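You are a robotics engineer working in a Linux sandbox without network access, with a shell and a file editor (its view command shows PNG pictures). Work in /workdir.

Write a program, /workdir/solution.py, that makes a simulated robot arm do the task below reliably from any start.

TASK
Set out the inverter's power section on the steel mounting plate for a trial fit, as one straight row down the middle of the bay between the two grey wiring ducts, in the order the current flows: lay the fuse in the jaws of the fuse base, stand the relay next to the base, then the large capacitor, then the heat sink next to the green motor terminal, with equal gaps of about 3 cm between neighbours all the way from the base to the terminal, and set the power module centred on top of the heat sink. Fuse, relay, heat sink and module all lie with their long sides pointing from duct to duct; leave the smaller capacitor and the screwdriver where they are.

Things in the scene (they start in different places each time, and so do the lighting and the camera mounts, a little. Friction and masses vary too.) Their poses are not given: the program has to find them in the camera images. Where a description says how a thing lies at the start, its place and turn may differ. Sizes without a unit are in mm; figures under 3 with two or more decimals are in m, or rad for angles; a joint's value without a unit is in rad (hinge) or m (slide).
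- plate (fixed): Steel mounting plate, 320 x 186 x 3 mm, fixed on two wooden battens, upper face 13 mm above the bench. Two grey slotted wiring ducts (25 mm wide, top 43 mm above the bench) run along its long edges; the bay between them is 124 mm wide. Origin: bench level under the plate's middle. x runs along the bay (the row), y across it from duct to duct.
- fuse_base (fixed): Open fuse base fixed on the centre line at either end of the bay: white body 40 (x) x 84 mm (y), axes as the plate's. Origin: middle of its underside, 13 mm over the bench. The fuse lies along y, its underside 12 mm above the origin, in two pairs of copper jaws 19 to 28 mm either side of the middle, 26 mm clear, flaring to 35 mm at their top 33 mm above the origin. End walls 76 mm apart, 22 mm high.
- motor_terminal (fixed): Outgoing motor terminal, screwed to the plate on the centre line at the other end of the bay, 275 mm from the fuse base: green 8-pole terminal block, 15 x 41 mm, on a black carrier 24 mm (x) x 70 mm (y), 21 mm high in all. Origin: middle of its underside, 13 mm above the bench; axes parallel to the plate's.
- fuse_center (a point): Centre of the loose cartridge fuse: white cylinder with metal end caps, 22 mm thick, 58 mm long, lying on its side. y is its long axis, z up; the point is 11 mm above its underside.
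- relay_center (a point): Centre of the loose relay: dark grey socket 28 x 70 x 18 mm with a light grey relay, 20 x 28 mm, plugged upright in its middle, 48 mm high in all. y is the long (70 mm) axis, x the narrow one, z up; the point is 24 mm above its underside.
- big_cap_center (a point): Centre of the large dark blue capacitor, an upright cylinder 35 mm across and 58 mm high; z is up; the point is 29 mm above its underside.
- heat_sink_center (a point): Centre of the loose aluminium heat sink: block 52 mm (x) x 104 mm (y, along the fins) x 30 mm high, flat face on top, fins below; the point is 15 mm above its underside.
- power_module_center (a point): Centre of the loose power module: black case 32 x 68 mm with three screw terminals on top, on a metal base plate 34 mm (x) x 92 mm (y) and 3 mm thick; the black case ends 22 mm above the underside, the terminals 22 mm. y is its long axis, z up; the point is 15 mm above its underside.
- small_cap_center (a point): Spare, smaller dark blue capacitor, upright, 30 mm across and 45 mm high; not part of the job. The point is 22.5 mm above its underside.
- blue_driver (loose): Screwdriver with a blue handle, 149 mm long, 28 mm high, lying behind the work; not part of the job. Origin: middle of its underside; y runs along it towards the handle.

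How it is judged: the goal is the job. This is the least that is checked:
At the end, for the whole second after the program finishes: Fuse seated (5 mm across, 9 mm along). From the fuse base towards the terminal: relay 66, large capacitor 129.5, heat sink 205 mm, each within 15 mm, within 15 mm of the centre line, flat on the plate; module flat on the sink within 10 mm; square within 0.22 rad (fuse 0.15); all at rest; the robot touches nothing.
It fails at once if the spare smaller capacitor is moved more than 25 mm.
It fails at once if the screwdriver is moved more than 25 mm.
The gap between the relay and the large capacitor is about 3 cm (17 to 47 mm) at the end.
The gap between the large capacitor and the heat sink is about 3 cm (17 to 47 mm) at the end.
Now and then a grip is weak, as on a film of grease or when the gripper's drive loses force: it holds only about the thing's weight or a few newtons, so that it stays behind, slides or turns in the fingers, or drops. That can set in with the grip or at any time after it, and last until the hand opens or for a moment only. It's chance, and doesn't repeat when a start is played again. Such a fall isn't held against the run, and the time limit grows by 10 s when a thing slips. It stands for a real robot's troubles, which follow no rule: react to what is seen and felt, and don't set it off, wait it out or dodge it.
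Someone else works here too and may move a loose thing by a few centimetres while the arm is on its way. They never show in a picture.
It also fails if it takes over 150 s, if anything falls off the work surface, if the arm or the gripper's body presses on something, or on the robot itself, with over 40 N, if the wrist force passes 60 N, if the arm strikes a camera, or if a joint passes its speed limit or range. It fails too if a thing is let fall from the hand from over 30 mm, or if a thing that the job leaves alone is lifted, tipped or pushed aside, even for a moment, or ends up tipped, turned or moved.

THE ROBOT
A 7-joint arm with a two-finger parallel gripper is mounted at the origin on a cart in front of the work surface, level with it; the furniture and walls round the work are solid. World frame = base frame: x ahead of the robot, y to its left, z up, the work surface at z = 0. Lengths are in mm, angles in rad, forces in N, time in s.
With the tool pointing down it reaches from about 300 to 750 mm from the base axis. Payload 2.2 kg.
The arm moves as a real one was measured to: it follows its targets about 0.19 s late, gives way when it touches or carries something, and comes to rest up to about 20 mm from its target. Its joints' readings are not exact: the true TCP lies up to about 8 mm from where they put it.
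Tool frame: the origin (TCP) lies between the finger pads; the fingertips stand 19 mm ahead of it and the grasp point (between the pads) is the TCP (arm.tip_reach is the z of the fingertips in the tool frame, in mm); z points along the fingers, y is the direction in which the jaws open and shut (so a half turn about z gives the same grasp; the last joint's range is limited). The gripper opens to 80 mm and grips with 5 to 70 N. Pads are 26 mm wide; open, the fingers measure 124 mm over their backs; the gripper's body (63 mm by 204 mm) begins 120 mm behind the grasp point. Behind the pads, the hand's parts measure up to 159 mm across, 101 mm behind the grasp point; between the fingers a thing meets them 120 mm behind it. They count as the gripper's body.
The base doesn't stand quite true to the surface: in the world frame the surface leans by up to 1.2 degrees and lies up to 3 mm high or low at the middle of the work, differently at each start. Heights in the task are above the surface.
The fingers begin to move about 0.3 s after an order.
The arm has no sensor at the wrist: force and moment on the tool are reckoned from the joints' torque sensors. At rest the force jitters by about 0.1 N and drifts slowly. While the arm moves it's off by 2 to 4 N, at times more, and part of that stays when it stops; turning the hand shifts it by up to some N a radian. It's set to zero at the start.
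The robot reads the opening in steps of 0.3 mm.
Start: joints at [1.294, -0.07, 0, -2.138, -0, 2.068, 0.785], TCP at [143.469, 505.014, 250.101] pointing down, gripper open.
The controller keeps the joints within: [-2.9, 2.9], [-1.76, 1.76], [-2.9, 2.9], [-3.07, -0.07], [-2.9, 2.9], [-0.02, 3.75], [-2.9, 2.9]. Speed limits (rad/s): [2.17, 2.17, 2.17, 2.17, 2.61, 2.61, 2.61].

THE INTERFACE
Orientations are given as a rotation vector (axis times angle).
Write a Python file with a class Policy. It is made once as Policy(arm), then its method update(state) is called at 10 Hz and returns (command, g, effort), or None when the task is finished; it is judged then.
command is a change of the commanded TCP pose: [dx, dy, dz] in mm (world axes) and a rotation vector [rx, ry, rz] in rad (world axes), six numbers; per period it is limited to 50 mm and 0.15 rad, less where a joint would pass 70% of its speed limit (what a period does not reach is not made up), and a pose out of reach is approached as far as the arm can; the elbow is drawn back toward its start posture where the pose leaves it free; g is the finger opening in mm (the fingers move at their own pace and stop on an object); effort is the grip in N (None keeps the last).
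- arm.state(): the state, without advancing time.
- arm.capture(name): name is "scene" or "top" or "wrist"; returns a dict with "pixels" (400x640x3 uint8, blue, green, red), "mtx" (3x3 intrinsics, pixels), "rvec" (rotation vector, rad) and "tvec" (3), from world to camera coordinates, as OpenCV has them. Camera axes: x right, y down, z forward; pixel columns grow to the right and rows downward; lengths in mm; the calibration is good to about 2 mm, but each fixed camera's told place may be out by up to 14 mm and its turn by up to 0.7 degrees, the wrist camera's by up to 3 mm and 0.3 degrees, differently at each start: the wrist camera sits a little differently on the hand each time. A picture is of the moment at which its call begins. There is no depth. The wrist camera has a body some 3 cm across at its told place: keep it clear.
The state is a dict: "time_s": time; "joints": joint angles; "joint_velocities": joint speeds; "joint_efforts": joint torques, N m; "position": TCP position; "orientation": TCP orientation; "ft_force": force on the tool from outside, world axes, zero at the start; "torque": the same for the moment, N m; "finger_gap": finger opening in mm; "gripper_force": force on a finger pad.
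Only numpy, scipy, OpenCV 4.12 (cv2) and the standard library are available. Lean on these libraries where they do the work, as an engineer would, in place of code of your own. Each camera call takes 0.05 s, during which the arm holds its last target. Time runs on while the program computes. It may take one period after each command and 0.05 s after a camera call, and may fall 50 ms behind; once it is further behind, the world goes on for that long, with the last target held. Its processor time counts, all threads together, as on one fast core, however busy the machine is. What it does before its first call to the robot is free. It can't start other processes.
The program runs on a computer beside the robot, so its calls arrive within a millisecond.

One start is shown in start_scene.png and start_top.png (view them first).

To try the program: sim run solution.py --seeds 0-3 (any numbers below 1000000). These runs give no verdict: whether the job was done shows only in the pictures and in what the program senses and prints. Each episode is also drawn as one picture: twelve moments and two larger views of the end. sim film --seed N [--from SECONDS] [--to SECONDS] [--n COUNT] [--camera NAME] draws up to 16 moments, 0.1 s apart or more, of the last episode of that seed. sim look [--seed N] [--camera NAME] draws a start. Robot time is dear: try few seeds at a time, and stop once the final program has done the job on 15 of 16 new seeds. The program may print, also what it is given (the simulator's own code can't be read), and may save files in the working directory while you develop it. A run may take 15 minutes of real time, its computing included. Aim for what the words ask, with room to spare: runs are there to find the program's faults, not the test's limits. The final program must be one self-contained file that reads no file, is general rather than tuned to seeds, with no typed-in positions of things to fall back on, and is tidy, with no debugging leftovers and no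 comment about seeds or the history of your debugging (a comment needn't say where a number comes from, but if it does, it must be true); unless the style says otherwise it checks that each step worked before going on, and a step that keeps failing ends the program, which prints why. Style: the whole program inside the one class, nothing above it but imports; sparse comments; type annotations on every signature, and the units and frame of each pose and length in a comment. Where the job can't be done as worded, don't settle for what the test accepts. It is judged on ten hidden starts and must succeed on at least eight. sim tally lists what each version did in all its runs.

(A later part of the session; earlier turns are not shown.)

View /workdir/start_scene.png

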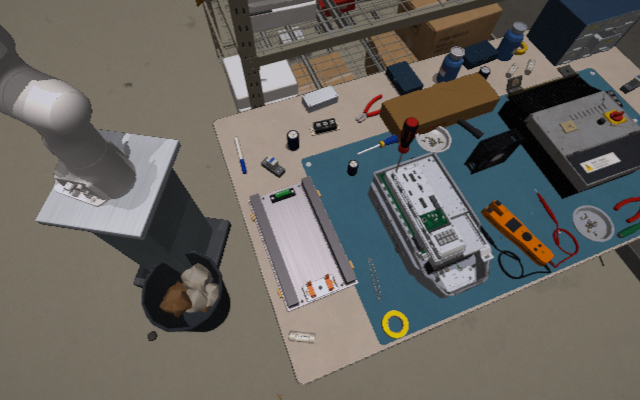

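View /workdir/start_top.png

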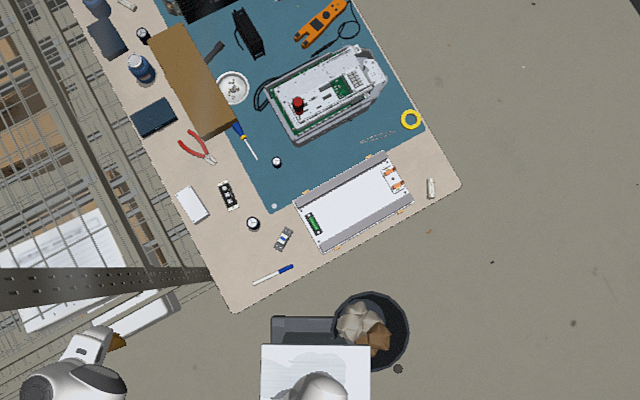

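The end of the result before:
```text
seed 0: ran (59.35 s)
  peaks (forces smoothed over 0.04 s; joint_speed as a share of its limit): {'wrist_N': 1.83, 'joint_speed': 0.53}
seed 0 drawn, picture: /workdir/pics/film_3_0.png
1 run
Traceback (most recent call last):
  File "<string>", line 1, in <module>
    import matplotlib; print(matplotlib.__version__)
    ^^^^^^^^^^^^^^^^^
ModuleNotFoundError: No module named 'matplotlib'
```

```bash
cd /workdir; python3 -c "
from u import *
np.set_printoptions(precision=1,suppress=True,linewidth=200)
log,ims=pickle.load(open('d/survey0.pkl','rb'))
I=[c['wrist']['pixels'] for s,c in ims]
print(len(I))
cv2.imwrite('m.png',np.vstack([np.hstack(I[i:i+3]) for i in range(1,13,3)]))
cv2.imwrite('m2.png',np.vstack([np.hstack(I[i:i+3]) for i in range(13,25,3)]))
for st,p,e,b,g in log[:190]: print('%.1f'%st['time_s'],p,e[:3],e[3:]*1000,b[:3],b[3:]*1000,st['ft_force'])
for st,p,e,b,g in log[-58:]: print('%.2f'%st['time_s'],g,st['finger_gap'],st['gripper_force'],end=' | ')
"
```

View /workdir/m.png

View /workdir/m2.png

```text
25
0.0 [143.4 504.9 247.3] [0. 0. 0.] [0. 0. 0.] [0. 0. 0.] [0. 0. 0.] [0. 0. 0.]
0.2 [143.1 499.4 247.7] [-0.4 -5.5  0.4] [ 0.1 -0.1 -8.2] [0. 0. 0.] [0. 0. 0.] [-0.  -0.1 -0. ]
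0.3 [142.  484.6 248.6] [ -1.4 -20.2   1.4] [  0.6  -0.2 -30.6] [0. 0. 0.] [0. 0. 0.] [0.1 0.1 0.4]
0.5 [140.5 462.8 250.1] [ -2.5 -39.8   4. ] [  4.   -1.4 -60.7] [0. 0. 0.] [0. 0. 0.] [-0.1  0.7 -0. ]
0.6 [138.7 436.3 251.8] [ -3.9 -57.    7.6] [ 10.8  -4.  -82.7] [0. 0. 0.] [0. 0. 0.] [-0.6  1.1 -1.2]
0.7 [136.7 407.4 253.7] [ -5.7 -69.1   9.6] [ 15.9  -6.5 -95.5] [0. 0. 0.] [0. 0. 0.] [ 0.6  1.4 -0.4]
0.8 [134.7 378.6 255.5] [ -7.7 -75.4   9.1] [  15.4   -7.9 -100.4] [0. 0. 0.] [0. 0. 0.] [ 0.7  2.5 -1.9]
0.8 [132.9 352.1 257.3] [ -8.7 -74.5   6.7] [ 14.7 -10.  -98.1] [0. 0. 0.] [0. 0. 0.] [1.3 1.1 0.4]
0.9 [131.4 330.3 258.7] [ -8.  -66.7   3.5] [ 14.5 -12.9 -89.1] [0. 0. 0.] [0. 0. 0.] [ 0.8 -0.6 -0.5]
1.1 [130.4 315.5 259.6] [ -6.4 -53.5   0.5] [ 12.7 -14.1 -73.8] [0. 0. 0.] [0. 0. 0.] [ 1.3  0.1 -1. ]
1.1 [130. 310. 260.] [ -4.  -35.5  -1.8] [  8.4 -12.8 -52.2] [0. 0. 0.] [0. 0. 0.] [ 1.2 -1.  -1.4]
1.3 [133. 307. 260.] [  2.4 -17.5  -3.4] [ -4.1  -7.9 -36.1] [0. 0. 0.] [0. 0. 0.] [ 0.7 -1.4  1. ]
1.4 [141.5 298.5 260. ] [ 11.5 -19.8  -3. ] [ -9.9  -4.5 -51.3] [0. 0. 0.] [0. 0. 0.] [ 0.3  0.6 -0.3]
1.5 [154.3 285.7 260. ] [ 21.  -27.8  -1.8] [ -9.5  -1.5 -73.8] [0. 0. 0.] [0. 0. 0.] [-0.1  1.4 -0.3]
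1.6 [170.6 269.4 260. ] [ 28.  -36.5  -0.3] [ -5.1  -0.5 -94.5] [0. 0. 0.] [0. 0. 0.] [-0.2  2.1 -1. ]
1.7 [189.4 250.6 260. ] [ 31.7 -43.2   0.8] [   0.1   -1.1 -106.5] [0. 0. 0.] [0. 0. 0.] [-0.5  1.1 -1.4]
1.8 [209.6 230.4 260. ] [ 33.1 -47.2   1. ] [   3.6   -1.7 -109.5] [0. 0. 0.] [0. 0. 0.] [ 1.6  0.1 -1.7]
1.9 [230.4 209.6 260. ] [ 33.  -48.6   0.6] [   4.3   -1.2 -104.9] [0. 0. 0.] [0. 0. 0.] [ 2.  -0.  -1.5]
2.0 [250.6 189.4 260. ] [ 32.1 -47.8  -0.1] [  2.4   0.1 -99.2] [0. 0. 0.] [0. 0. 0.] [ 1.7  1.1 -2.5]
2.1 [269.4 170.6 260. ] [ 30.  -45.   -0.7] [ -1.5   2.1 -92.4] [0. 0. 0.] [0. 0. 0.] [ 0.7 -0.5 -2.5]
2.2 [285.7 154.3 260. ] [ 27.7 -39.5  -0.3] [ -3.7   2.1 -82. ] [0. 0. 0.] [0. 0. 0.] [ 1.7  0.4 -1.1]
2.3 [298.5 141.5 260. ] [ 25.7 -31.4   1. ] [ -4.3  -0.4 -67.3] [0. 0. 0.] [0. 0. 0.] [ 0.7  0.4 -0.9]
2.4 [307. 133. 260.] [ 22.8 -22.    1.6] [ -6.3  -2.2 -47.6] [0. 0. 0.] [0. 0. 0.] [ 1.8 -1.4 -2.8]
2.5 [310. 130. 260.] [ 17.2 -11.9   0.9] [ -8.6  -3.  -22.6] [0. 0. 0.] [0. 0. 0.] [ 2.9 -2.6 -2.6]
2.6 [313.7 132.4 259.8] [12.9  1.1 -0.1] [-6.7 -3.9  4.4] [0. 0. 0.] [0. 0. 0.] [ 4.  -2.3 -1.3]
2.8 [324.1 138.9 259.3] [20.5  9.4 -0.6] [-4.1 -4.8  9.7] [0. 0. 0.] [0. 0. 0.] [ 2.4 -2.5 -1.6]
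2.9 [339.7 148.8 258.4] [30.9 17.4 -1.7] [-3.3  0.9 10.1] [0. 0. 0.] [0. 0. 0.] [ 1.8 -3.4 -1.5]
3.0 [359.3 161.1 257.4] [41.3 24.  -3.7] [-5.9  9.6  9.5] [0. 0. 0.] [0. 0. 0.] [ 2.8 -2.2 -0.2]
3.0 [381.5 175.1 256.2] [50.1 29.  -6.1] [-10.6  16.4   9.3] [0. 0. 0.] [0. 0. 0.] [ 4.  -1.6 -2. ]
3.1 [405. 190. 255.] [55.9 32.6 -8.3] [-13.8  20.2   9.8] [0. 0. 0.] [0. 0. 0.] [ 2.4 -3.4 -2. ]
3.2 [428.5 204.9 253.8] [58.4 34.7 -9.8] [-14.1  20.9  10.7] [0. 0. 0.] [0. 0. 0.] [ 2.4 -2.8  0.6]
3.4 [450.7 218.9 252.6] [ 57.6  35.  -10.1] [-11.8  19.1  11.6] [0. 0. 0.] [0. 0. 0.] [ 1.3 -2.6 -0.1]
3.5 [470.3 231.2 251.6] [53.8 33.1 -9.2] [-7.5 15.7 12. ] [0. 0. 0.] [0. 0. 0.] [ 0.6 -1.8  0.2]
3.5 [485.9 241.1 250.7] [47.1 28.7 -7.2] [-2.2 12.1 11.9] [0. 0. 0.] [0. 0. 0.] [ 0.8 -0.1 -1. ]
3.6 [496.3 247.6 250.2] [36.8 21.8 -4.5] [ 2.  11.5 11.4] [0. 0. 0.] [0. 0. 0.] [ 2.3 -1.6 -2.2]
3.8 [500. 250. 250.] [23.1 13.2 -1.1] [ 5.7 12.7 10.8] [0. 0. 0.] [0. 0. 0.] [ 2.3 -0.5 -2.9]
3.9 [500. 250. 250.] [10.4  5.8  2.4] [ 9.1 14.1 10.5] [0. 0. 0.] [0. 0. 0.] [ 2.3 -2.4 -0.5]
4.0 [500. 250. 250.] [3.2 2.2 4.9] [11.9 14.7 10.6] [0. 0. 0.] [0. 0. 0.] [ 1.7 -1.5 -0.9]
4.0 [500. 250. 250.] [0.1 1.2 5.6] [12.9 15.6 10.9] [0. 0. 0.] [0. 0. 0.] [ 1.3 -0.7 -0.8]
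4.2 [500. 250. 250.] [-1.   1.2  4.9] [12.1 17.1 11.3] [0. 0. 0.] [0. 0. 0.] [ 1.4 -0.6 -0.4]
4.2 [500. 250. 250.] [-1.7  1.2  4.2] [11.3 18.4 11.6] [0. 0. 0.] [0. 0. 0.] [ 2.  -0.8 -0.4]
4.3 [500. 250. 250.] [-1.9  1.1  4. ] [10.9 18.8 11.7] [0. 0. 0.] [0. 0. 0.] [ 1.7 -1.  -1. ]
4.5 [500. 250. 250.] [-1.9  1.   4. ] [10.7 18.7 11.6] [-0.5  0.3  1. ] [2.7 4.7 2.9] [ 1.7 -0.9 -1.1]
4.5 [500. 250. 250.] [-1.8  0.7  3.8] [ 9.  18.2 10.3] [-0.9  0.5  2. ] [5.4 9.4 5.8] [ 1.7 -1.  -0.8]
4.7 [500. 250. 250.] [-1.9  0.1  3.2] [ 5.5 17.   8. ] [-1.4  0.7  2.9] [ 7.6 13.9  8.4] [ 1.4 -1.2 -1. ]
4.8 [500. 250. 250.] [-1.6 -0.   2.3] [ 2.7 13.7  5.6] [-1.9  0.7  3.7] [ 9.  18.2 10.4] [ 1.6 -1.3 -1. ]
4.8 [500. 250. 250.] [-1.2  0.   1.3] [0.7 9.7 3.4] [-2.3  0.7  4.3] [ 9.7 21.6 11.8] [ 1.6 -1.5 -1.2]
5.0 [500. 250. 250.] [-0.8  0.1  0.3] [-0.7  6.   1.7] [-2.6  0.7  4.6] [ 9.9 24.  12.7] [ 1.6 -1.  -1.7]
5.0 [500. 250. 250.] [-0.4  0.2 -0.5] [-1.5  3.2  0.4] [-2.8  0.8  4.7] [ 9.7 25.5 13.1] [ 1.5 -1.2 -1.5]
5.2 [500. 250. 250.] [-0.1  0.1 -1. ] [-1.8  1.3 -0.4] [-2.9  0.8  4.6] [ 9.3 26.3 13.2] [ 1.3 -1.5 -1.5]
5.2 [500. 250. 250.] [ 0.2  0.1 -1.2] [-1.8  0.1 -0.9] [-2.9  0.9  4.3] [ 8.9 26.6 13.1] [ 1.1 -1.9 -1.2]
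5.3 [500. 250. 250.] [ 0.4  0.  -1.2] [-1.6 -0.5 -1.2] [-2.9  0.9  4. ] [ 8.4 26.7 12.9] [ 1.4 -1.4 -1.2]
5.5 [500.2 253.2 244.8] [ 0.8  3.1 -6.3] [-1.6 -0.9  0.6] [-2.9  0.9  4. ] [ 8.4 26.7 12.9] [ 1.3 -1.8 -1.3]
5.6 [500.8 261.7 231.2] [  1.8  10.9 -19.2] [-1.3 -2.   5.1] [-2.9  0.9  4. ] [ 8.4 26.7 12.9] [ 1.3 -2.  -0.5]
5.7 [501.6 273.7 212. ] [  4.7  20.1 -34.4] [ 0.9 -9.   8.6] [-2.9  0.9  4. ] [ 8.4 26.7 12.9] [ 2.  -3.3 -0.5]
5.8 [502.5 287.5 190. ] [  8.   27.1 -46.6] [  3.9 -18.2   8.1] [-2.9  0.9  4. ] [ 8.4 26.7 12.9] [ 1.3 -1.8 -0.2]
5.9 [503.4 301.3 168. ] [  8.2  29.2 -52.3] [  3.3 -20.    3.1] [-2.9  0.9  4. ] [ 8.4 26.7 12.9] [ 2.1 -2.8  0.4]
6.0 [504.2 313.3 148.8] [  7.8  27.9 -49.3] [  2.6 -21.3  -4.9] [-2.9  0.9  4. ] [ 8.4 26.7 12.9] [ 2.9 -0.5 -0.6]
6.1 [504.8 321.8 135.2] [  8.2  23.9 -38.2] [  3.3 -24.3 -15.1] [-2.9  0.9  4. ] [ 8.4 26.7 12.9] [ 2.2  0.9 -2.7]
6.2 [505. 325. 130.] [  9.1  17.  -20.8] [  5.7 -28.3 -24.4] [-2.9  0.9  4. ] [ 8.4 26.7 12.9] [ 3.7 -1.2 -2. ]
6.3 [505. 325. 130.] [ 9.5  9.8 -5.1] [  8.8 -32.6 -31.1] [-2.9  0.9  4. ] [ 8.4 26.7 12.9] [ 2.4 -0.2 -2.8]
6.4 [505. 325. 130.] [8.8 6.3 2.1] [ 10.8 -35.5 -33.9] [-2.9  0.9  4. ] [ 8.4 26.7 12.9] [ 3.1 -0.6 -1.8]
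6.5 [505. 325. 130.] [7.3 5.1 2.4] [ 10.2 -34.5 -34.2] [-2.9  0.9  4. ] [ 8.4 26.7 12.9] [ 2.6 -1.1 -0.8]
6.6 [505. 325. 130.] [5.5 4.  0.5] [  7.9 -30.7 -34.3] [-2.9  0.9  4. ] [ 8.4 26.7 12.9] [ 2.4 -1.  -0.6]
6.7 [505. 325. 130.] [ 4.4  3.3 -0.6] [  6.5 -28.5 -34.3] [-2.9  0.9  4. ] [ 8.4 26.7 12.9] [ 2.3 -0.1 -0.8]
6.8 [505. 325. 130.] [ 4.2  3.1 -0.8] [  6.2 -27.9 -34.3] [-2.9  0.9  4. ] [ 8.4 26.7 12.9] [ 2.  -0.2 -1. ]
6.9 [505. 325. 130.] [ 4.2  3.1 -0.8] [  6.2 -27.9 -34.2] [-1.8  1.7  3.8] [10.  19.7  4.3] [ 1.9 -0.4 -0.8]
7.0 [505. 325. 130.] [ 4.1  3.1 -0.8] [  6.2 -27.9 -30.3] [-0.8  2.4  3.6] [11.5 12.7 -4.3] [ 1.6 -0.3 -1.3]
7.1 [505. 325. 130.] [ 3.4  2.6 -1.1] [  4.7 -25.1 -22.8] [0.2 3.2 3.4] [ 13.1   5.7 -11.8] [ 1.4 -0.1 -1.1]
7.2 [505. 325. 130.] [ 2.   1.4 -1.6] [  1.5 -19.9 -14.5] [1.1 3.9 3.1] [ 14.3  -0.6 -17.5] [ 2.   0.4 -0.9]
7.3 [505. 325. 130.] [ 0.6  0.1 -2.1] [ -1.9 -14.5  -6.9] [1.6 4.2 2.7] [ 14.6  -5.5 -21.2] [ 2.5 -0.8 -1.4]
7.4 [505. 325. 130.] [-0.5 -1.2 -2.6] [ -4.9 -10.   -0.9] [1.7 4.3 2.2] [ 14.2  -9.2 -22.9] [ 2.5 -1.2 -1.2]
7.5 [505. 325. 130.] [-1.3 -2.2 -3. ] [-7.2 -6.7  3.4] [1.6 4.  1.5] [ 12.9 -11.7 -23.1] [ 3.2 -1.4 -1.4]
7.6 [505. 325. 130.] [-1.7 -2.9 -3.1] [-8.7 -4.5  6. ] [1.3 3.4 0.8] [ 11.1 -13.3 -22.2] [ 3.6 -0.9 -1.5]
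7.7 [505. 325. 130.] [-1.8 -3.2 -2.9] [-9.6 -3.4  7.3] [0.8 2.7 0. ] [  8.9 -14.5 -20.7] [ 3.7 -0.7 -1.5]
7.8 [505. 325. 130.] [-1.4 -3.1 -2.1] [-9.6 -3.1  7.5] [ 0.4  1.9 -0.7] [  6.6 -15.3 -18.9] [ 4.  -0.3 -1.7]
8.0 [505.  325.  125.6] [-0.8 -2.3 -5.1] [-7.5 -2.6  6.2] [ 0.4  1.9 -0.7] [  6.6 -15.3 -18.9] [ 4.2 -0.4 -1.4]
8.1 [505.  325.  114.4] [ -0.5  -2.1 -14.9] [-7.3 -1.7  5.9] [ 0.4  1.9 -0.7] [  6.6 -15.3 -18.9] [ 4.5 -0.1 -0.7]
8.2 [505. 325. 100.] [ -0.3  -2.  -25.3] [-8.5  0.5  5.8] [ 0.4  1.9 -0.7] [  6.6 -15.3 -18.9] [ 4.1 -0.2  0.2]
8.2 [505.  325.   85.6] [ -0.1  -1.9 -30.6] [-9.3  2.9  5.7] [ 0.4  1.9 -0.7] [  6.6 -15.3 -18.9] [ 2.3 -1.8  1.1]
8.3 [505.  325.   74.4] [  0.3  -1.6 -28.1] [-8.8  3.8  5.6] [ 0.4  1.9 -0.7] [  6.6 -15.3 -18.9] [ 2.1 -2.5  1.2]
8.4 [505. 325.  70.] [  0.8  -1.2 -17.3] [-7.   2.9  5.4] [ 0.4  1.9 -0.7] [  6.6 -15.3 -18.9] [ 1.8 -1.2  0.3]
8.6 [505. 325.  70.] [ 1.1 -1.  -4.5] [-4.6  0.7  5.3] [ 0.4  1.9 -0.7] [  6.6 -15.3 -18.9] [ 2.6 -0.4 -0.8]
8.7 [505. 325.  70.] [ 1.4 -0.8  2.8] [-2.7 -1.2  5.2] [ 0.4  1.9 -0.7] [  6.6 -15.3 -18.9] [ 2.1 -1.6 -1.1]
8.8 [505. 325.  70.] [ 1.6 -0.8  4.6] [-2.2 -2.   5.2] [ 0.4  1.9 -0.7] [  6.6 -15.3 -18.9] [ 1.9 -1.6 -1. ]
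8.8 [505. 325.  70.] [ 1.4 -1.   4.5] [-2.7 -1.2  5.2] [ 0.4  1.9 -0.7] [  6.6 -15.3 -18.9] [ 2.2 -1.4 -0.2]
8.9 [505. 325.  70.] [ 1.4 -1.2  4.5] [-3.  -0.9  5.2] [ 0.4  1.9 -0.7] [  6.6 -15.3 -18.9] [ 2.  -1.5 -0.3]
9.1 [505. 325.  70.] [ 1.4 -1.3  4.5] [-3.  -0.9  5.2] [ 0.4  1.9 -0.7] [  6.6 -15.3 -18.9] [ 1.8 -1.8 -0.5]
9.2 [505. 325.  70.] [ 1.5 -1.4  4.5] [-3.1 -1.   5.2] [0.7 1.5 0.4] [  5.8 -15.6 -17.6] [ 1.9 -1.8 -0.3]
9.2 [505. 325.  70.] [ 1.5 -1.3  4.5] [-2.9 -0.8  4.9] [1.1 1.2 1.5] [  5.  -15.8 -16.3] [ 1.8 -1.7 -0.1]
9.3 [505. 325.  70.] [ 1.4 -1.2  4.5] [-2.3 -0.5  4.2] [1.5 0.9 2.6] [  4.3 -16.  -15.1] [ 2.1 -1.7 -0.2]
9.4 [505. 325.  70.] [ 1.3 -1.1  4.4] [-1.7 -0.   3.3] [1.8 0.6 3.8] [  3.7 -16.1 -14. ] [ 1.8 -1.7 -0.4]
9.6 [505. 325.  70.] [ 1.  -1.1  4.2] [-1.4  0.8  2.4] [2.1 0.3 4.9] [  3.3 -16.1 -13.2] [ 1.9 -1.8 -0.6]
9.7 [505. 325.  70.] [ 0.5 -1.3  3.5] [-1.7  2.3  1.8] [ 2.4 -0.   5.9] [  2.9 -15.9 -12.6] [ 1.6 -2.4 -0.5]
9.8 [505. 325.  70.] [-0.1 -1.5  2.5] [-2.3  4.   1.4] [ 2.5 -0.3  6.8] [  2.5 -15.3 -12.2] [ 1.7 -2.9 -0.7]
9.8 [505. 325.  70.] [-0.8 -1.5  1.5] [-3.   5.7  1.5] [ 2.5 -0.7  7.4] [  1.9 -14.3 -11.8] [ 2.2 -2.7 -0.1]
9.9 [505. 325.  70.] [-1.3 -1.4  0.6] [-3.6  7.1  1.8] [ 2.3 -1.1  7.8] [  1.2 -12.9 -11.4] [ 1.9 -3.2  0.4]
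10.1 [505. 325.  70.] [-1.8 -1.2 -0. ] [-4.1  8.   2.2] [ 2.  -1.4  7.9] [  0.3 -11.1 -11. ] [ 1.3 -3.1  0.1]
10.2 [510.4 322.   74.4] [ 3.3 -3.9  4.1] [ -4.2   8.6 -23.1] [ 2.  -1.4  7.9] [  0.3 -11.1 -11. ] [ 1.5 -2.8  0. ]
10.3 [523.9 314.6  85.6] [ 15.1 -10.9  14.2] [ -5.2  10.8 -81.1] [ 2.  -1.4  7.9] [  0.3 -11.1 -11. ] [ 1.5 -2.8 -0.3]
10.4 [541.5 305.  100. ] [ 25.8 -18.7  24.2] [  -7.8   17.4 -132.5] [ 2.  -1.4  7.9] [  0.3 -11.1 -11. ] [ 1.  -0.7 -0.9]
10.5 [559.1 295.4 114.4] [ 30.8 -21.3  28.9] [  -4.7   20.6 -157.4] [ 2.  -1.4  7.9] [  0.3 -11.1 -11. ] [ 1.  -0.1 -1.8]
10.6 [572.6 288.  125.6] [ 27.  -17.3  25.3] [   1.    23.7 -147.9] [ 2.  -1.4  7.9] [  0.3 -11.1 -11. ] [ 2.6 -2.  -0.4]
10.7 [578. 285. 130.] [14.7 -8.  13.3] [   5.6   27.8 -101.5] [ 2.  -1.4  7.9] [  0.3 -11.1 -11. ] [ 4.  -2.4  0.6]
10.8 [578. 285. 130.] [ 1.5  1.3 -0.1] [  7.   32.2 -49.9] [ 2.  -1.4  7.9] [  0.3 -11.1 -11. ] [ 3.5 -3.2  1.1]
10.9 [578. 285. 130.] [-4.7  5.2 -6.9] [  6.2  34.8 -24.9] [ 2.  -1.4  7.9] [  0.3 -11.1 -11. ] [ 3.2 -2.5  1. ]
11.0 [578. 285. 130.] [-5.5  5.2 -8.2] [  5.8  35.  -15.7] [ 2.  -1.4  7.9] [  0.3 -11.1 -11. ] [ 2.7 -1.9 -1. ]
11.1 [578. 285. 130.] [-5.   4.7 -7.5] [  6.   33.7 -12.2] [ 2.  -1.4  7.9] [  0.3 -11.1 -11. ] [ 2.3 -2.6 -1.1]
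11.2 [578. 285. 130.] [-4.5  4.3 -6.6] [  6.3  32.4 -10.8] [ 2.  -1.4  7.9] [  0.3 -11.1 -11. ] [ 2.2 -2.6 -1.4]
11.3 [578. 285. 130.] [-4.1  3.9 -6.1] [  6.5  31.5 -10.3] [ 2.  -1.4  7.9] [  0.3 -11.1 -11. ] [ 1.7 -2.8 -1.5]
11.4 [578. 285. 130.] [-3.9  3.5 -5.9] [  6.4  31.2 -10. ] [ 0.9 -0.4  6.4] [  1.9  -3.3 -13.5] [ 1.6 -2.8 -1.3]
11.5 [578. 285. 130.] [-3.1  3.2 -5.5] [ 6.8 29.3 -9.4] [-0.   0.4  4.9] [  3.5   4.5 -16. ] [ 1.7 -2.7 -1.6]
11.6 [578. 285. 130.] [-1.7  2.8 -4.6] [ 8.2 24.5 -8.3] [-0.8  1.2  3.6] [  5.2  11.9 -18.4] [ 1.9 -2.4 -1.1]
11.7 [578. 285. 130.] [-0.3  2.1 -3.2] [ 8.2 18.  -6.6] [-1.2  1.9  2.4] [  7.3  18.  -20.4] [ 2.4 -2.5 -1.1]
11.8 [578. 285. 130.] [ 0.5  1.4 -1.8] [ 7.  11.5 -4.6] [-1.3  2.5  1.6] [  9.3  22.5 -22.1] [ 3.3 -2.6 -1.1]
11.9 [578. 285. 130.] [ 0.8  0.9 -0.4] [ 5.4  6.1 -2.2] [-1.2  2.8  1.2] [ 11.1  25.4 -23.3] [ 3.8 -2.9 -1.5]
12.0 [578. 285. 130.] [0.5 0.6 0.6] [3.8 2.1 0.1] [-1.   3.1  1.1] [ 12.4  26.9 -23.8] [ 3.9 -3.  -1.7]
12.1 [578. 285. 130.] [0.1 0.3 1.2] [ 2.4 -0.4  1.8] [-0.8  3.2  1.2] [ 13.4  27.4 -23.8] [ 3.7 -3.2 -1.7]
12.2 [578. 285. 130.] [-0.3  0.1  1.4] [ 1.3 -1.7  2.8] [-0.8  3.3  1.5] [ 14.   27.3 -23.3] [ 3.8 -2.9 -1.8]
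12.3 [578. 285. 130.] [-0.6 -0.2  1.2] [ 0.4 -2.2  3. ] [-0.9  3.3  1.8] [ 14.3  26.9 -22.6] [ 3.3 -2.7 -1.8]
12.4 [578. 285. 127.] [-0.8 -0.6 -2.1] [-1.  -2.3  3. ] [-0.9  3.3  1.8] [ 14.3  26.9 -22.6] [ 3.2 -2.6 -1.6]
12.6 [578.  285.  119.6] [-0.6 -0.7 -9.2] [-1.2 -3.   2.9] [-0.9  3.3  1.8] [ 14.3  26.9 -22.6] [ 3.6 -2.6 -1. ]
12.7 [578. 285. 110.] [  0.1  -0.5 -16.5] [-0.2 -6.4  2.8] [-0.9  3.3  1.8] [ 14.3  26.9 -22.6] [ 3.7 -2.3 -0.8]
12.8 [578.  285.  100.4] [  1.8   0.2 -20.7] [  3.2 -14.2   2.7] [-0.9  3.3  1.8] [ 14.3  26.9 -22.6] [ 3.5 -1.7 -0.1]
12.8 [578. 285.  93.] [  3.9   1.2 -19.8] [  8.1 -24.7   2.8] [-0.9  3.3  1.8] [ 14.3  26.9 -22.6] [ 4.1 -2.3 -0.3]
12.9 [578. 285.  90.] [  4.3   1.4 -13.5] [ 10.6 -29.5   2.8] [-0.9  3.3  1.8] [ 14.3  26.9 -22.6] [ 3.9 -4.  -0.6]
13.1 [578. 285.  90.] [ 4.2  1.4 -5.3] [ 11.7 -31.9   2.9] [-0.9  3.3  1.8] [ 14.3  26.9 -22.6] [ 4.6 -3.7 -0.8]
13.2 [578. 285.  90.] [ 4.3  1.4 -0.3] [ 12.4 -33.8   2.9] [-0.9  3.3  1.8] [ 14.3  26.9 -22.6] [ 4.4 -3.2 -0.7]
13.2 [578. 285.  90.] [4.5 1.4 1. ] [ 12.3 -34.7   3. ] [-0.9  3.3  1.8] [ 14.3  26.9 -22.6] [ 3.8 -3.5 -0.4]
13.3 [578. 285.  90.] [4.3 1.2 0.9] [ 11.5 -34.4   3.1] [-0.9  3.3  1.8] [ 14.3  26.9 -22.6] [ 3.5 -3.7  0.1]
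13.4 [578. 285.  90.] [4.3 1.1 0.9] [ 11.  -34.5   3.1] [-0.9  3.3  1.8] [ 14.3  26.9 -22.6] [ 3.2 -3.5  0.1]
13.6 [578. 285.  90.] [4.4 1.  0.9] [ 10.5 -34.7   3.1] [-0.9  3.3  1.8] [ 14.3  26.9 -22.6] [ 3.3 -3.4 -0.1]
13.7 [578. 285.  90.] [4.4 0.9 0.9] [  9.9 -34.8   3.2] [0.2 3.5 2.1] [ 16.9  18.2 -21.9] [ 3.1 -3.7 -0.2]
13.8 [578. 285.  90.] [3.3 0.3 0.6] [  7.8 -31.2   3.2] [1.3 3.8 2.3] [ 19.4   9.5 -21.1] [ 3.9 -3.7 -0.5]
13.8 [578. 285.  90.] [ 1.2 -0.7 -0. ] [  4.2 -24.2   3.2] [2.1 3.8 2.5] [ 21.4   1.7 -20.3] [ 3.3 -3.2  0.1]
13.9 [578. 285.  90.] [-1.  -1.9 -0.7] [  0.5 -16.7   3.1] [2.4 3.7 2.5] [ 22.4  -4.4 -19.5] [ 1.8 -2.7 -0. ]
14.1 [578. 285.  90.] [-2.9 -2.8 -1.3] [ -2.6 -10.3   3.1] [2.2 3.2 2.3] [ 22.6  -8.5 -18.7] [ 2.2 -2.  -0. ]
14.2 [578. 285.  90.] [-4.1 -3.4 -1.3] [-5.  -5.3  3.1] [1.5 2.5 2. ] [ 21.9 -11.1 -17.9] [ 2.1 -2.  -0. ]
14.2 [578. 285.  90.] [-4.4 -3.6 -0.5] [-6.4 -2.3  3.1] [0.5 1.6 1.6] [ 20.7 -12.4 -17.1] [ 2.  -2.1  0.4]
14.3 [578. 285.  90.] [-4.1 -3.4  0.7] [-6.9 -1.1  3.1] [-0.6  0.7  1.5] [ 19.1 -13.  -16.4] [ 2.2 -2.3  0. ]
14.4 [578. 285.  90.] [-3.5 -3.   2. ] [-6.9 -1.   3.2] [-1.7 -0.1  1.7] [ 17.3 -13.3 -15.6] [ 2.2 -2.9  0.2]
14.6 [578. 285.  90.] [-2.8 -2.7  3.1] [-6.5 -1.5  3.3] [-2.5 -0.9  2.2] [ 15.6 -13.5 -14.8] [ 2.  -3.   0.2]
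14.7 [581.5 289.4  93. ] [1.5 2.2 6.9] [-6.  -2.5  3.3] [-2.5 -0.9  2.2] [ 15.6 -13.5 -14.8] [ 2.3 -3.2 -0.6]
14.8 [590.2 300.6 100.4] [10.3 12.6 13.9] [-6.8 -2.1  2.5] [-2.5 -0.9  2.2] [ 15.6 -13.5 -14.8] [ 2.6 -3.6 -0.9]
14.9 [601.5 315.  110. ] [19.7 23.  20.3] [-11.4   3.8   1.2] [-2.5 -0.9  2.2] [ 15.6 -13.5 -14.8] [ 2.4 -4.5 -1.8]
15.0 [612.8 329.4 119.6] [25.  28.3 20.6] [-19.8  15.8   0.5] [-2.5 -0.9  2.2] [ 15.6 -13.5 -14.8] [ 1.5 -3.4 -2.1]
15.1 [621.5 340.6 127. ] [26.1 27.4 14.8] [-24.6  19.9  -0. ] [-2.5 -0.9  2.2] [ 15.6 -13.5 -14.8] [ 1.6 -3.3  0.2]
15.2 [625. 345. 130.] [20.8 18.7  5. ] [-27.3  22.1  -0.7] [-2.5 -0.9  2.2] [ 15.6 -13.5 -14.8] [ 2.3 -3.9  1.5]
15.3 [625. 345. 130.] [13.   8.  -2.9] [-29.   24.5  -1.4] [-2.5 -0.9  2.2] [ 15.6 -13.5 -14.8] [ 3.6 -3.9  0.6]
15.4 [625. 345. 130.] [ 7.8  2.  -4.6] [-29.5  26.   -2. ] [-2.5 -0.9  2.2] [ 15.6 -13.5 -14.8] [ 2.6 -3.6 -0.8]
15.5 [625. 345. 130.] [ 4.9  0.1 -2.3] [-28.8  25.7  -2. ] [-2.5 -0.9  2.2] [ 15.6 -13.5 -14.8] [ 2.1 -4.4 -0.9]
15.6 [625. 345. 130.] [ 3.7 -0.4  0.3] [-27.8  24.7  -2.1] [-2.5 -0.9  2.2] [ 15.6 -13.5 -14.8] [ 2.7 -4.8 -1.3]
15.7 [625. 345. 130.] [ 3.2 -0.7  1.6] [-27.2  24.1  -2.2] [-2.5 -0.9  2.2] [ 15.6 -13.5 -14.8] [ 3.6 -3.9 -1.2]
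15.8 [625. 345. 130.] [ 3.  -0.8  1.5] [-27.1  24.1  -2.2] [-2.5 -0.9  2.2] [ 15.6 -13.5 -14.8] [ 3.5 -3.7 -1.5]
15.9 [625. 345. 130.] [ 2.8 -0.9  1. ] [-27.2  24.3  -2.2] [-1.8 -1.1  2.6] [  8.8  -7.5 -15.3] [ 3.2 -3.4 -1.3]
16.0 [625. 345. 130.] [ 3.3 -0.3  0.4] [-24.1  20.9  -2.1] [-1.1 -1.3  2.8] [  2.   -1.4 -15.9] [ 3.1 -2.9 -1.3]
16.1 [625. 345. 130.] [ 3.6  0.3 -0.6] [-18.7  15.1  -1.7] [-0.3 -1.4  2.9] [ -4.    3.8 -16.4] [ 3.2 -2.6 -1.4]
16.2 [625. 345. 130.] [ 3.3  0.7 -1.4] [-13.1   9.3  -1.2] [ 0.6 -1.3  2.8] [ -8.6   7.6 -16.8] [ 3.2 -2.9 -1.6]
16.3 [625. 345. 130.] [ 2.5  0.8 -1.6] [-8.3  4.6 -0.7] [ 1.5 -1.1  2.4] [-11.9   9.9 -17.1] [ 2.8 -2.9 -1.2]
16.4 [625. 345. 130.] [ 1.4  0.6 -1.3] [-4.5  1.2 -0.2] [ 2.1 -0.9  2. ] [-14.   11.1 -17.3] [ 1.9 -3.  -1. ]
16.5 [625. 345. 130.] [ 0.3  0.3 -0.5] [-1.9 -0.9  0.1] [ 2.5 -0.8  1.7] [-15.1  11.4 -17.3] [ 3.  -2.6 -1.4]
16.6 [625. 345. 130.] [-0.8 -0.1  0.3] [-0.2 -1.9  0.4] [ 2.5 -0.7  1.6] [-15.6  11.2 -17.3] [ 3.1 -2.5 -1.1]
16.7 [625. 345. 130.] [-1.6 -0.4  1. ] [ 0.7 -2.1  0.5] [ 2.3 -0.7  1.6] [-15.6  10.7 -17.2] [ 2.5 -2.3 -1.4]
16.8 [625. 345. 130.] [-2.1 -0.5  1.4] [ 1.  -1.9  0.6] [ 1.9 -0.8  1.9] [-15.5  10.1 -17.1] [ 2.8 -2.3 -1.8]
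16.9 [625.  345.  127.8] [-2.3 -0.5 -0.9] [ 1.2 -1.6  0.6] [ 1.9 -0.8  1.9] [-15.5  10.1 -17.1] [ 2.8 -2.5 -1.7]
17.1 [625.  345.  122.2] [-2.2 -0.5 -6.3] [ 1.3 -1.8  0.7] [ 1.9 -0.8  1.9] [-15.5  10.1 -17.1] [ 2.9 -2.4 -1.2]
17.1 [625. 345. 115.] [ -1.8  -0.3 -11.9] [ 2.4 -3.6  0.8] [ 1.9 -0.8  1.9] [-15.5  10.1 -17.1] [ 2.6 -2.5 -0.9]
17.2 [625.  345.  107.8] [ -0.8   0.3 -15.1] [ 5.1 -8.6  0.9] [ 1.9 -0.8  1.9] [-15.5  10.1 -17.1] [ 2.5 -2.8 -1.3]
17.4 [625.  345.  102.2] [  0.8   1.2 -14.4] [  9.5 -16.3   1.1] [ 1.9 -0.8  1.9] [-15.5  10.1 -17.1] [ 3.3 -3.7 -1.2]
17.4 [625. 345. 100.] [ 2.6  2.2 -9.5] [ 14.2 -24.4   1.3] [ 1.9 -0.8  1.9] [-15.5  10.1 -17.1] [ 2.1 -5.5 -1.8]
17.6 [625. 345. 100.] [ 3.2  2.6 -3.6] [ 16.5 -28.2   1.5] [ 1.9 -0.8  1.9] [-15.5  10.1 -17.1] [ 2.  -5.8 -3.1]
17.6 [625. 345. 100.] [ 3.3  2.7 -0.3] [ 17.4 -29.6   1.5] [ 1.9 -0.8  1.9] [-15.5  10.1 -17.1] [ 1.4 -5.6 -4.4]
17.8 [625. 345. 100.] [3.4 2.8 0.5] [ 17.6 -30.    1.5] [ 1.9 -0.8  1.9] [-15.5  10.1 -17.1] [ 1.1 -4.9 -3.7]
17.9 [625. 345. 100.] [3.2 2.7 0.4] [ 17.4 -29.6   1.5] [ 1.9 -0.8  1.9] [-15.5  10.1 -17.1] [ 1.1 -4.6 -3.6]
17.9 [625. 345. 100.] [3.2 2.7 0.4] [ 17.4 -29.5   1.5] [ 1.9 -0.8  1.9] [-15.5  10.1 -17.1] [ 1.2 -4.7 -3.5]
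18.1 [625. 345. 100.] [3.2 2.7 0.4] [ 17.3 -29.5   1.5] [ 1.9 -0.8  1.9] [-15.5  10.1 -17.1] [ 1.4 -4.7 -3.4]
18.1 [625. 345. 100.] [3.2 2.7 0.4] [ 17.3 -29.3   1.5] [ 2.7 -0.2  2. ] [-11.1   2.8 -16.7] [ 1.3 -4.8 -3.5]
18.2 [625. 345. 100.] [2.1 2.1 0.1] [ 15.3 -25.7   1.5] [3.5 0.5 2.1] [ -6.8  -4.6 -16.3] [ 0.6 -5.1 -3.6]
18.4 [625. 345. 100.] [ 0.   0.9 -0.6] [ 11.4 -18.7   1.5] [4.  1.  2.1] [ -3. -11. -16.] [ 1.4 -5.9 -3.7]
18.4 [625. 345. 100.] [-2.2 -0.3 -1.2] [  7.4 -11.3   1.5] [4.  1.3 2. ] [ -0.1 -15.7 -15.6] [ 1.6 -5.8 -2.2]
18.6 [625. 345. 100.] [-4.  -1.3 -1.7] [ 3.8 -4.9  1.5] [3.5 1.2 1.7] [  1.7 -18.5 -15.2] [ 2.2 -5.2 -1.2]
18.6 [625. 345. 100.] [-5.1 -2.  -1.3] [ 1.2 -0.1  1.4] [2.5 0.9 1.2] [  2.7 -19.7 -14.8] [ 2.1 -4.8 -1.5]
18.8 [625. 345. 100.] [-5.3 -2.2 -0.1] [-0.2  2.5  1.2] [1.2 0.4 0.9] [  3.  -19.7 -14.5] [ 1.6 -4.8 -1.9]
18.9 [625. 345. 100.] [-5.  -2.2  1.5] [-0.7  3.4  1. ] [-0.1 -0.2  0.9] [  2.9 -19.1 -14.2] [ 2.2 -4.8 -1.7]
18.9 [625. 345. 100.] [-4.4 -2.1  2.9] [-0.7  3.4  0.7] [-1.4 -0.8  1.3] [  2.7 -18.3 -14. ] [ 3.2 -5.2 -1.8]
19.1 [625. 345. 100.] [-3.8 -1.9  4. ] [-0.3  2.8  0.6] [-2.5 -1.3  2. ] [  2.6 -17.4 -13.8] [ 3.7 -5.4 -1.7]
19.2 [621.2 342.9 100.5] [-6.8 -3.6  5.1] [ 0.2  1.7 -1.2] [-2.5 -1.3  2. ] [  2.6 -17.4 -13.8] [ 3.5 -4.6 -1.6]
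19.3 [610.7 337.2 101.9] [-16.4  -8.8   6.4] [ 0.   2.1 -5.8] [-2.5 -1.3  2. ] [  2.6 -17.4 -13.8] [ 3.6 -4.2 -1.9]
19.4 [594.6 328.4 104.1] [-29.5 -15.9   8.6] [ -0.8   3.4 -10.9] [-2.5 -1.3  2. ] [  2.6 -17.4 -13.8] [ 3.5 -4.5 -2.5]
19.5 [574.2 317.2 106.8] [-42.7 -23.2  11.4] [ -1.4   4.5 -15.2] [-2.5 -1.3  2. ] [  2.6 -17.4 -13.8] [ 4.7 -2.8 -1.8]
51.90 80 79.884 0.0 | 52.00 80 79.884 0.0 | 52.10 80 79.884 0.0 | 52.25 60 79.884 0.0 | 52.35 60 79.884 0.0 | 52.45 60 79.884 0.0 | 52.55 60 73.836 0.0 | 52.65 60 64.25999999999999 0.0 | 52.75 60 60.48 0.0 | 52.85 60 59.976 0.0 | 52.95 60 59.976 0.0 | 53.05 60 59.976 0.0 | 53.15 60 59.976 0.0 | 53.35 40 59.976 0.0 | 53.45 40 59.976 0.0 | 53.55 40 59.976 0.0 | 53.65 40 53.928 0.0 | 53.75 40 44.352000000000004 0.0 | 53.85 40 40.571999999999996 0.0 | 53.95 40 40.068 0.0 | 54.05 40 40.068 0.0 | 54.15 40 40.068 0.0 | 54.25 40 40.068 0.0 | 54.45 22 40.068 0.0 | 54.55 22 40.068 0.0 | 54.65 22 40.068 0.0 | 54.75 22 33.768 0.0 | 54.85 22 24.695999999999998 0.0 | 54.95 22 22.428 0.0 | 55.05 22 21.924 0.0 | 55.15 22 21.924 0.0 | 55.25 22 21.924 0.0 | 55.35 22 21.924 0.0 | 55.55 0 21.924 0.0 | 55.65 0 21.924 0.0 | 55.75 0 21.924 0.0 | 55.85 0 15.876000000000001 0.0 | 55.95 0 6.3 0.0 | 56.05 0 0.7559999999999999 0.0 | 56.15 0 0.504 0.0 | 56.25 0 0.504 0.0 | 56.35 0 0.504 0.0 | 56.45 0 0.504 0.0 | 56.65 80 0.504 0.0 | 56.75 80 0.504 0.0 | 56.85 80 0.504 0.0 | 56.95 80 6.552 0.0 | 57.05 80 16.128 0.0 | 57.15 80 26.208 0.0 | 57.25 80 36.036 0.0 | 57.35 80 46.116 0.0 | 57.45 80 56.196000000000005 0.0 | 57.55 80 66.024 0.0 | 57.65 80 76.104 0.0 | 57.75 80 79.63199999999999 0.0 | 57.85 80 79.884 0.0 | 57.95 80 79.884 0.0 | 58.05 80 79.884 0.0 |
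```

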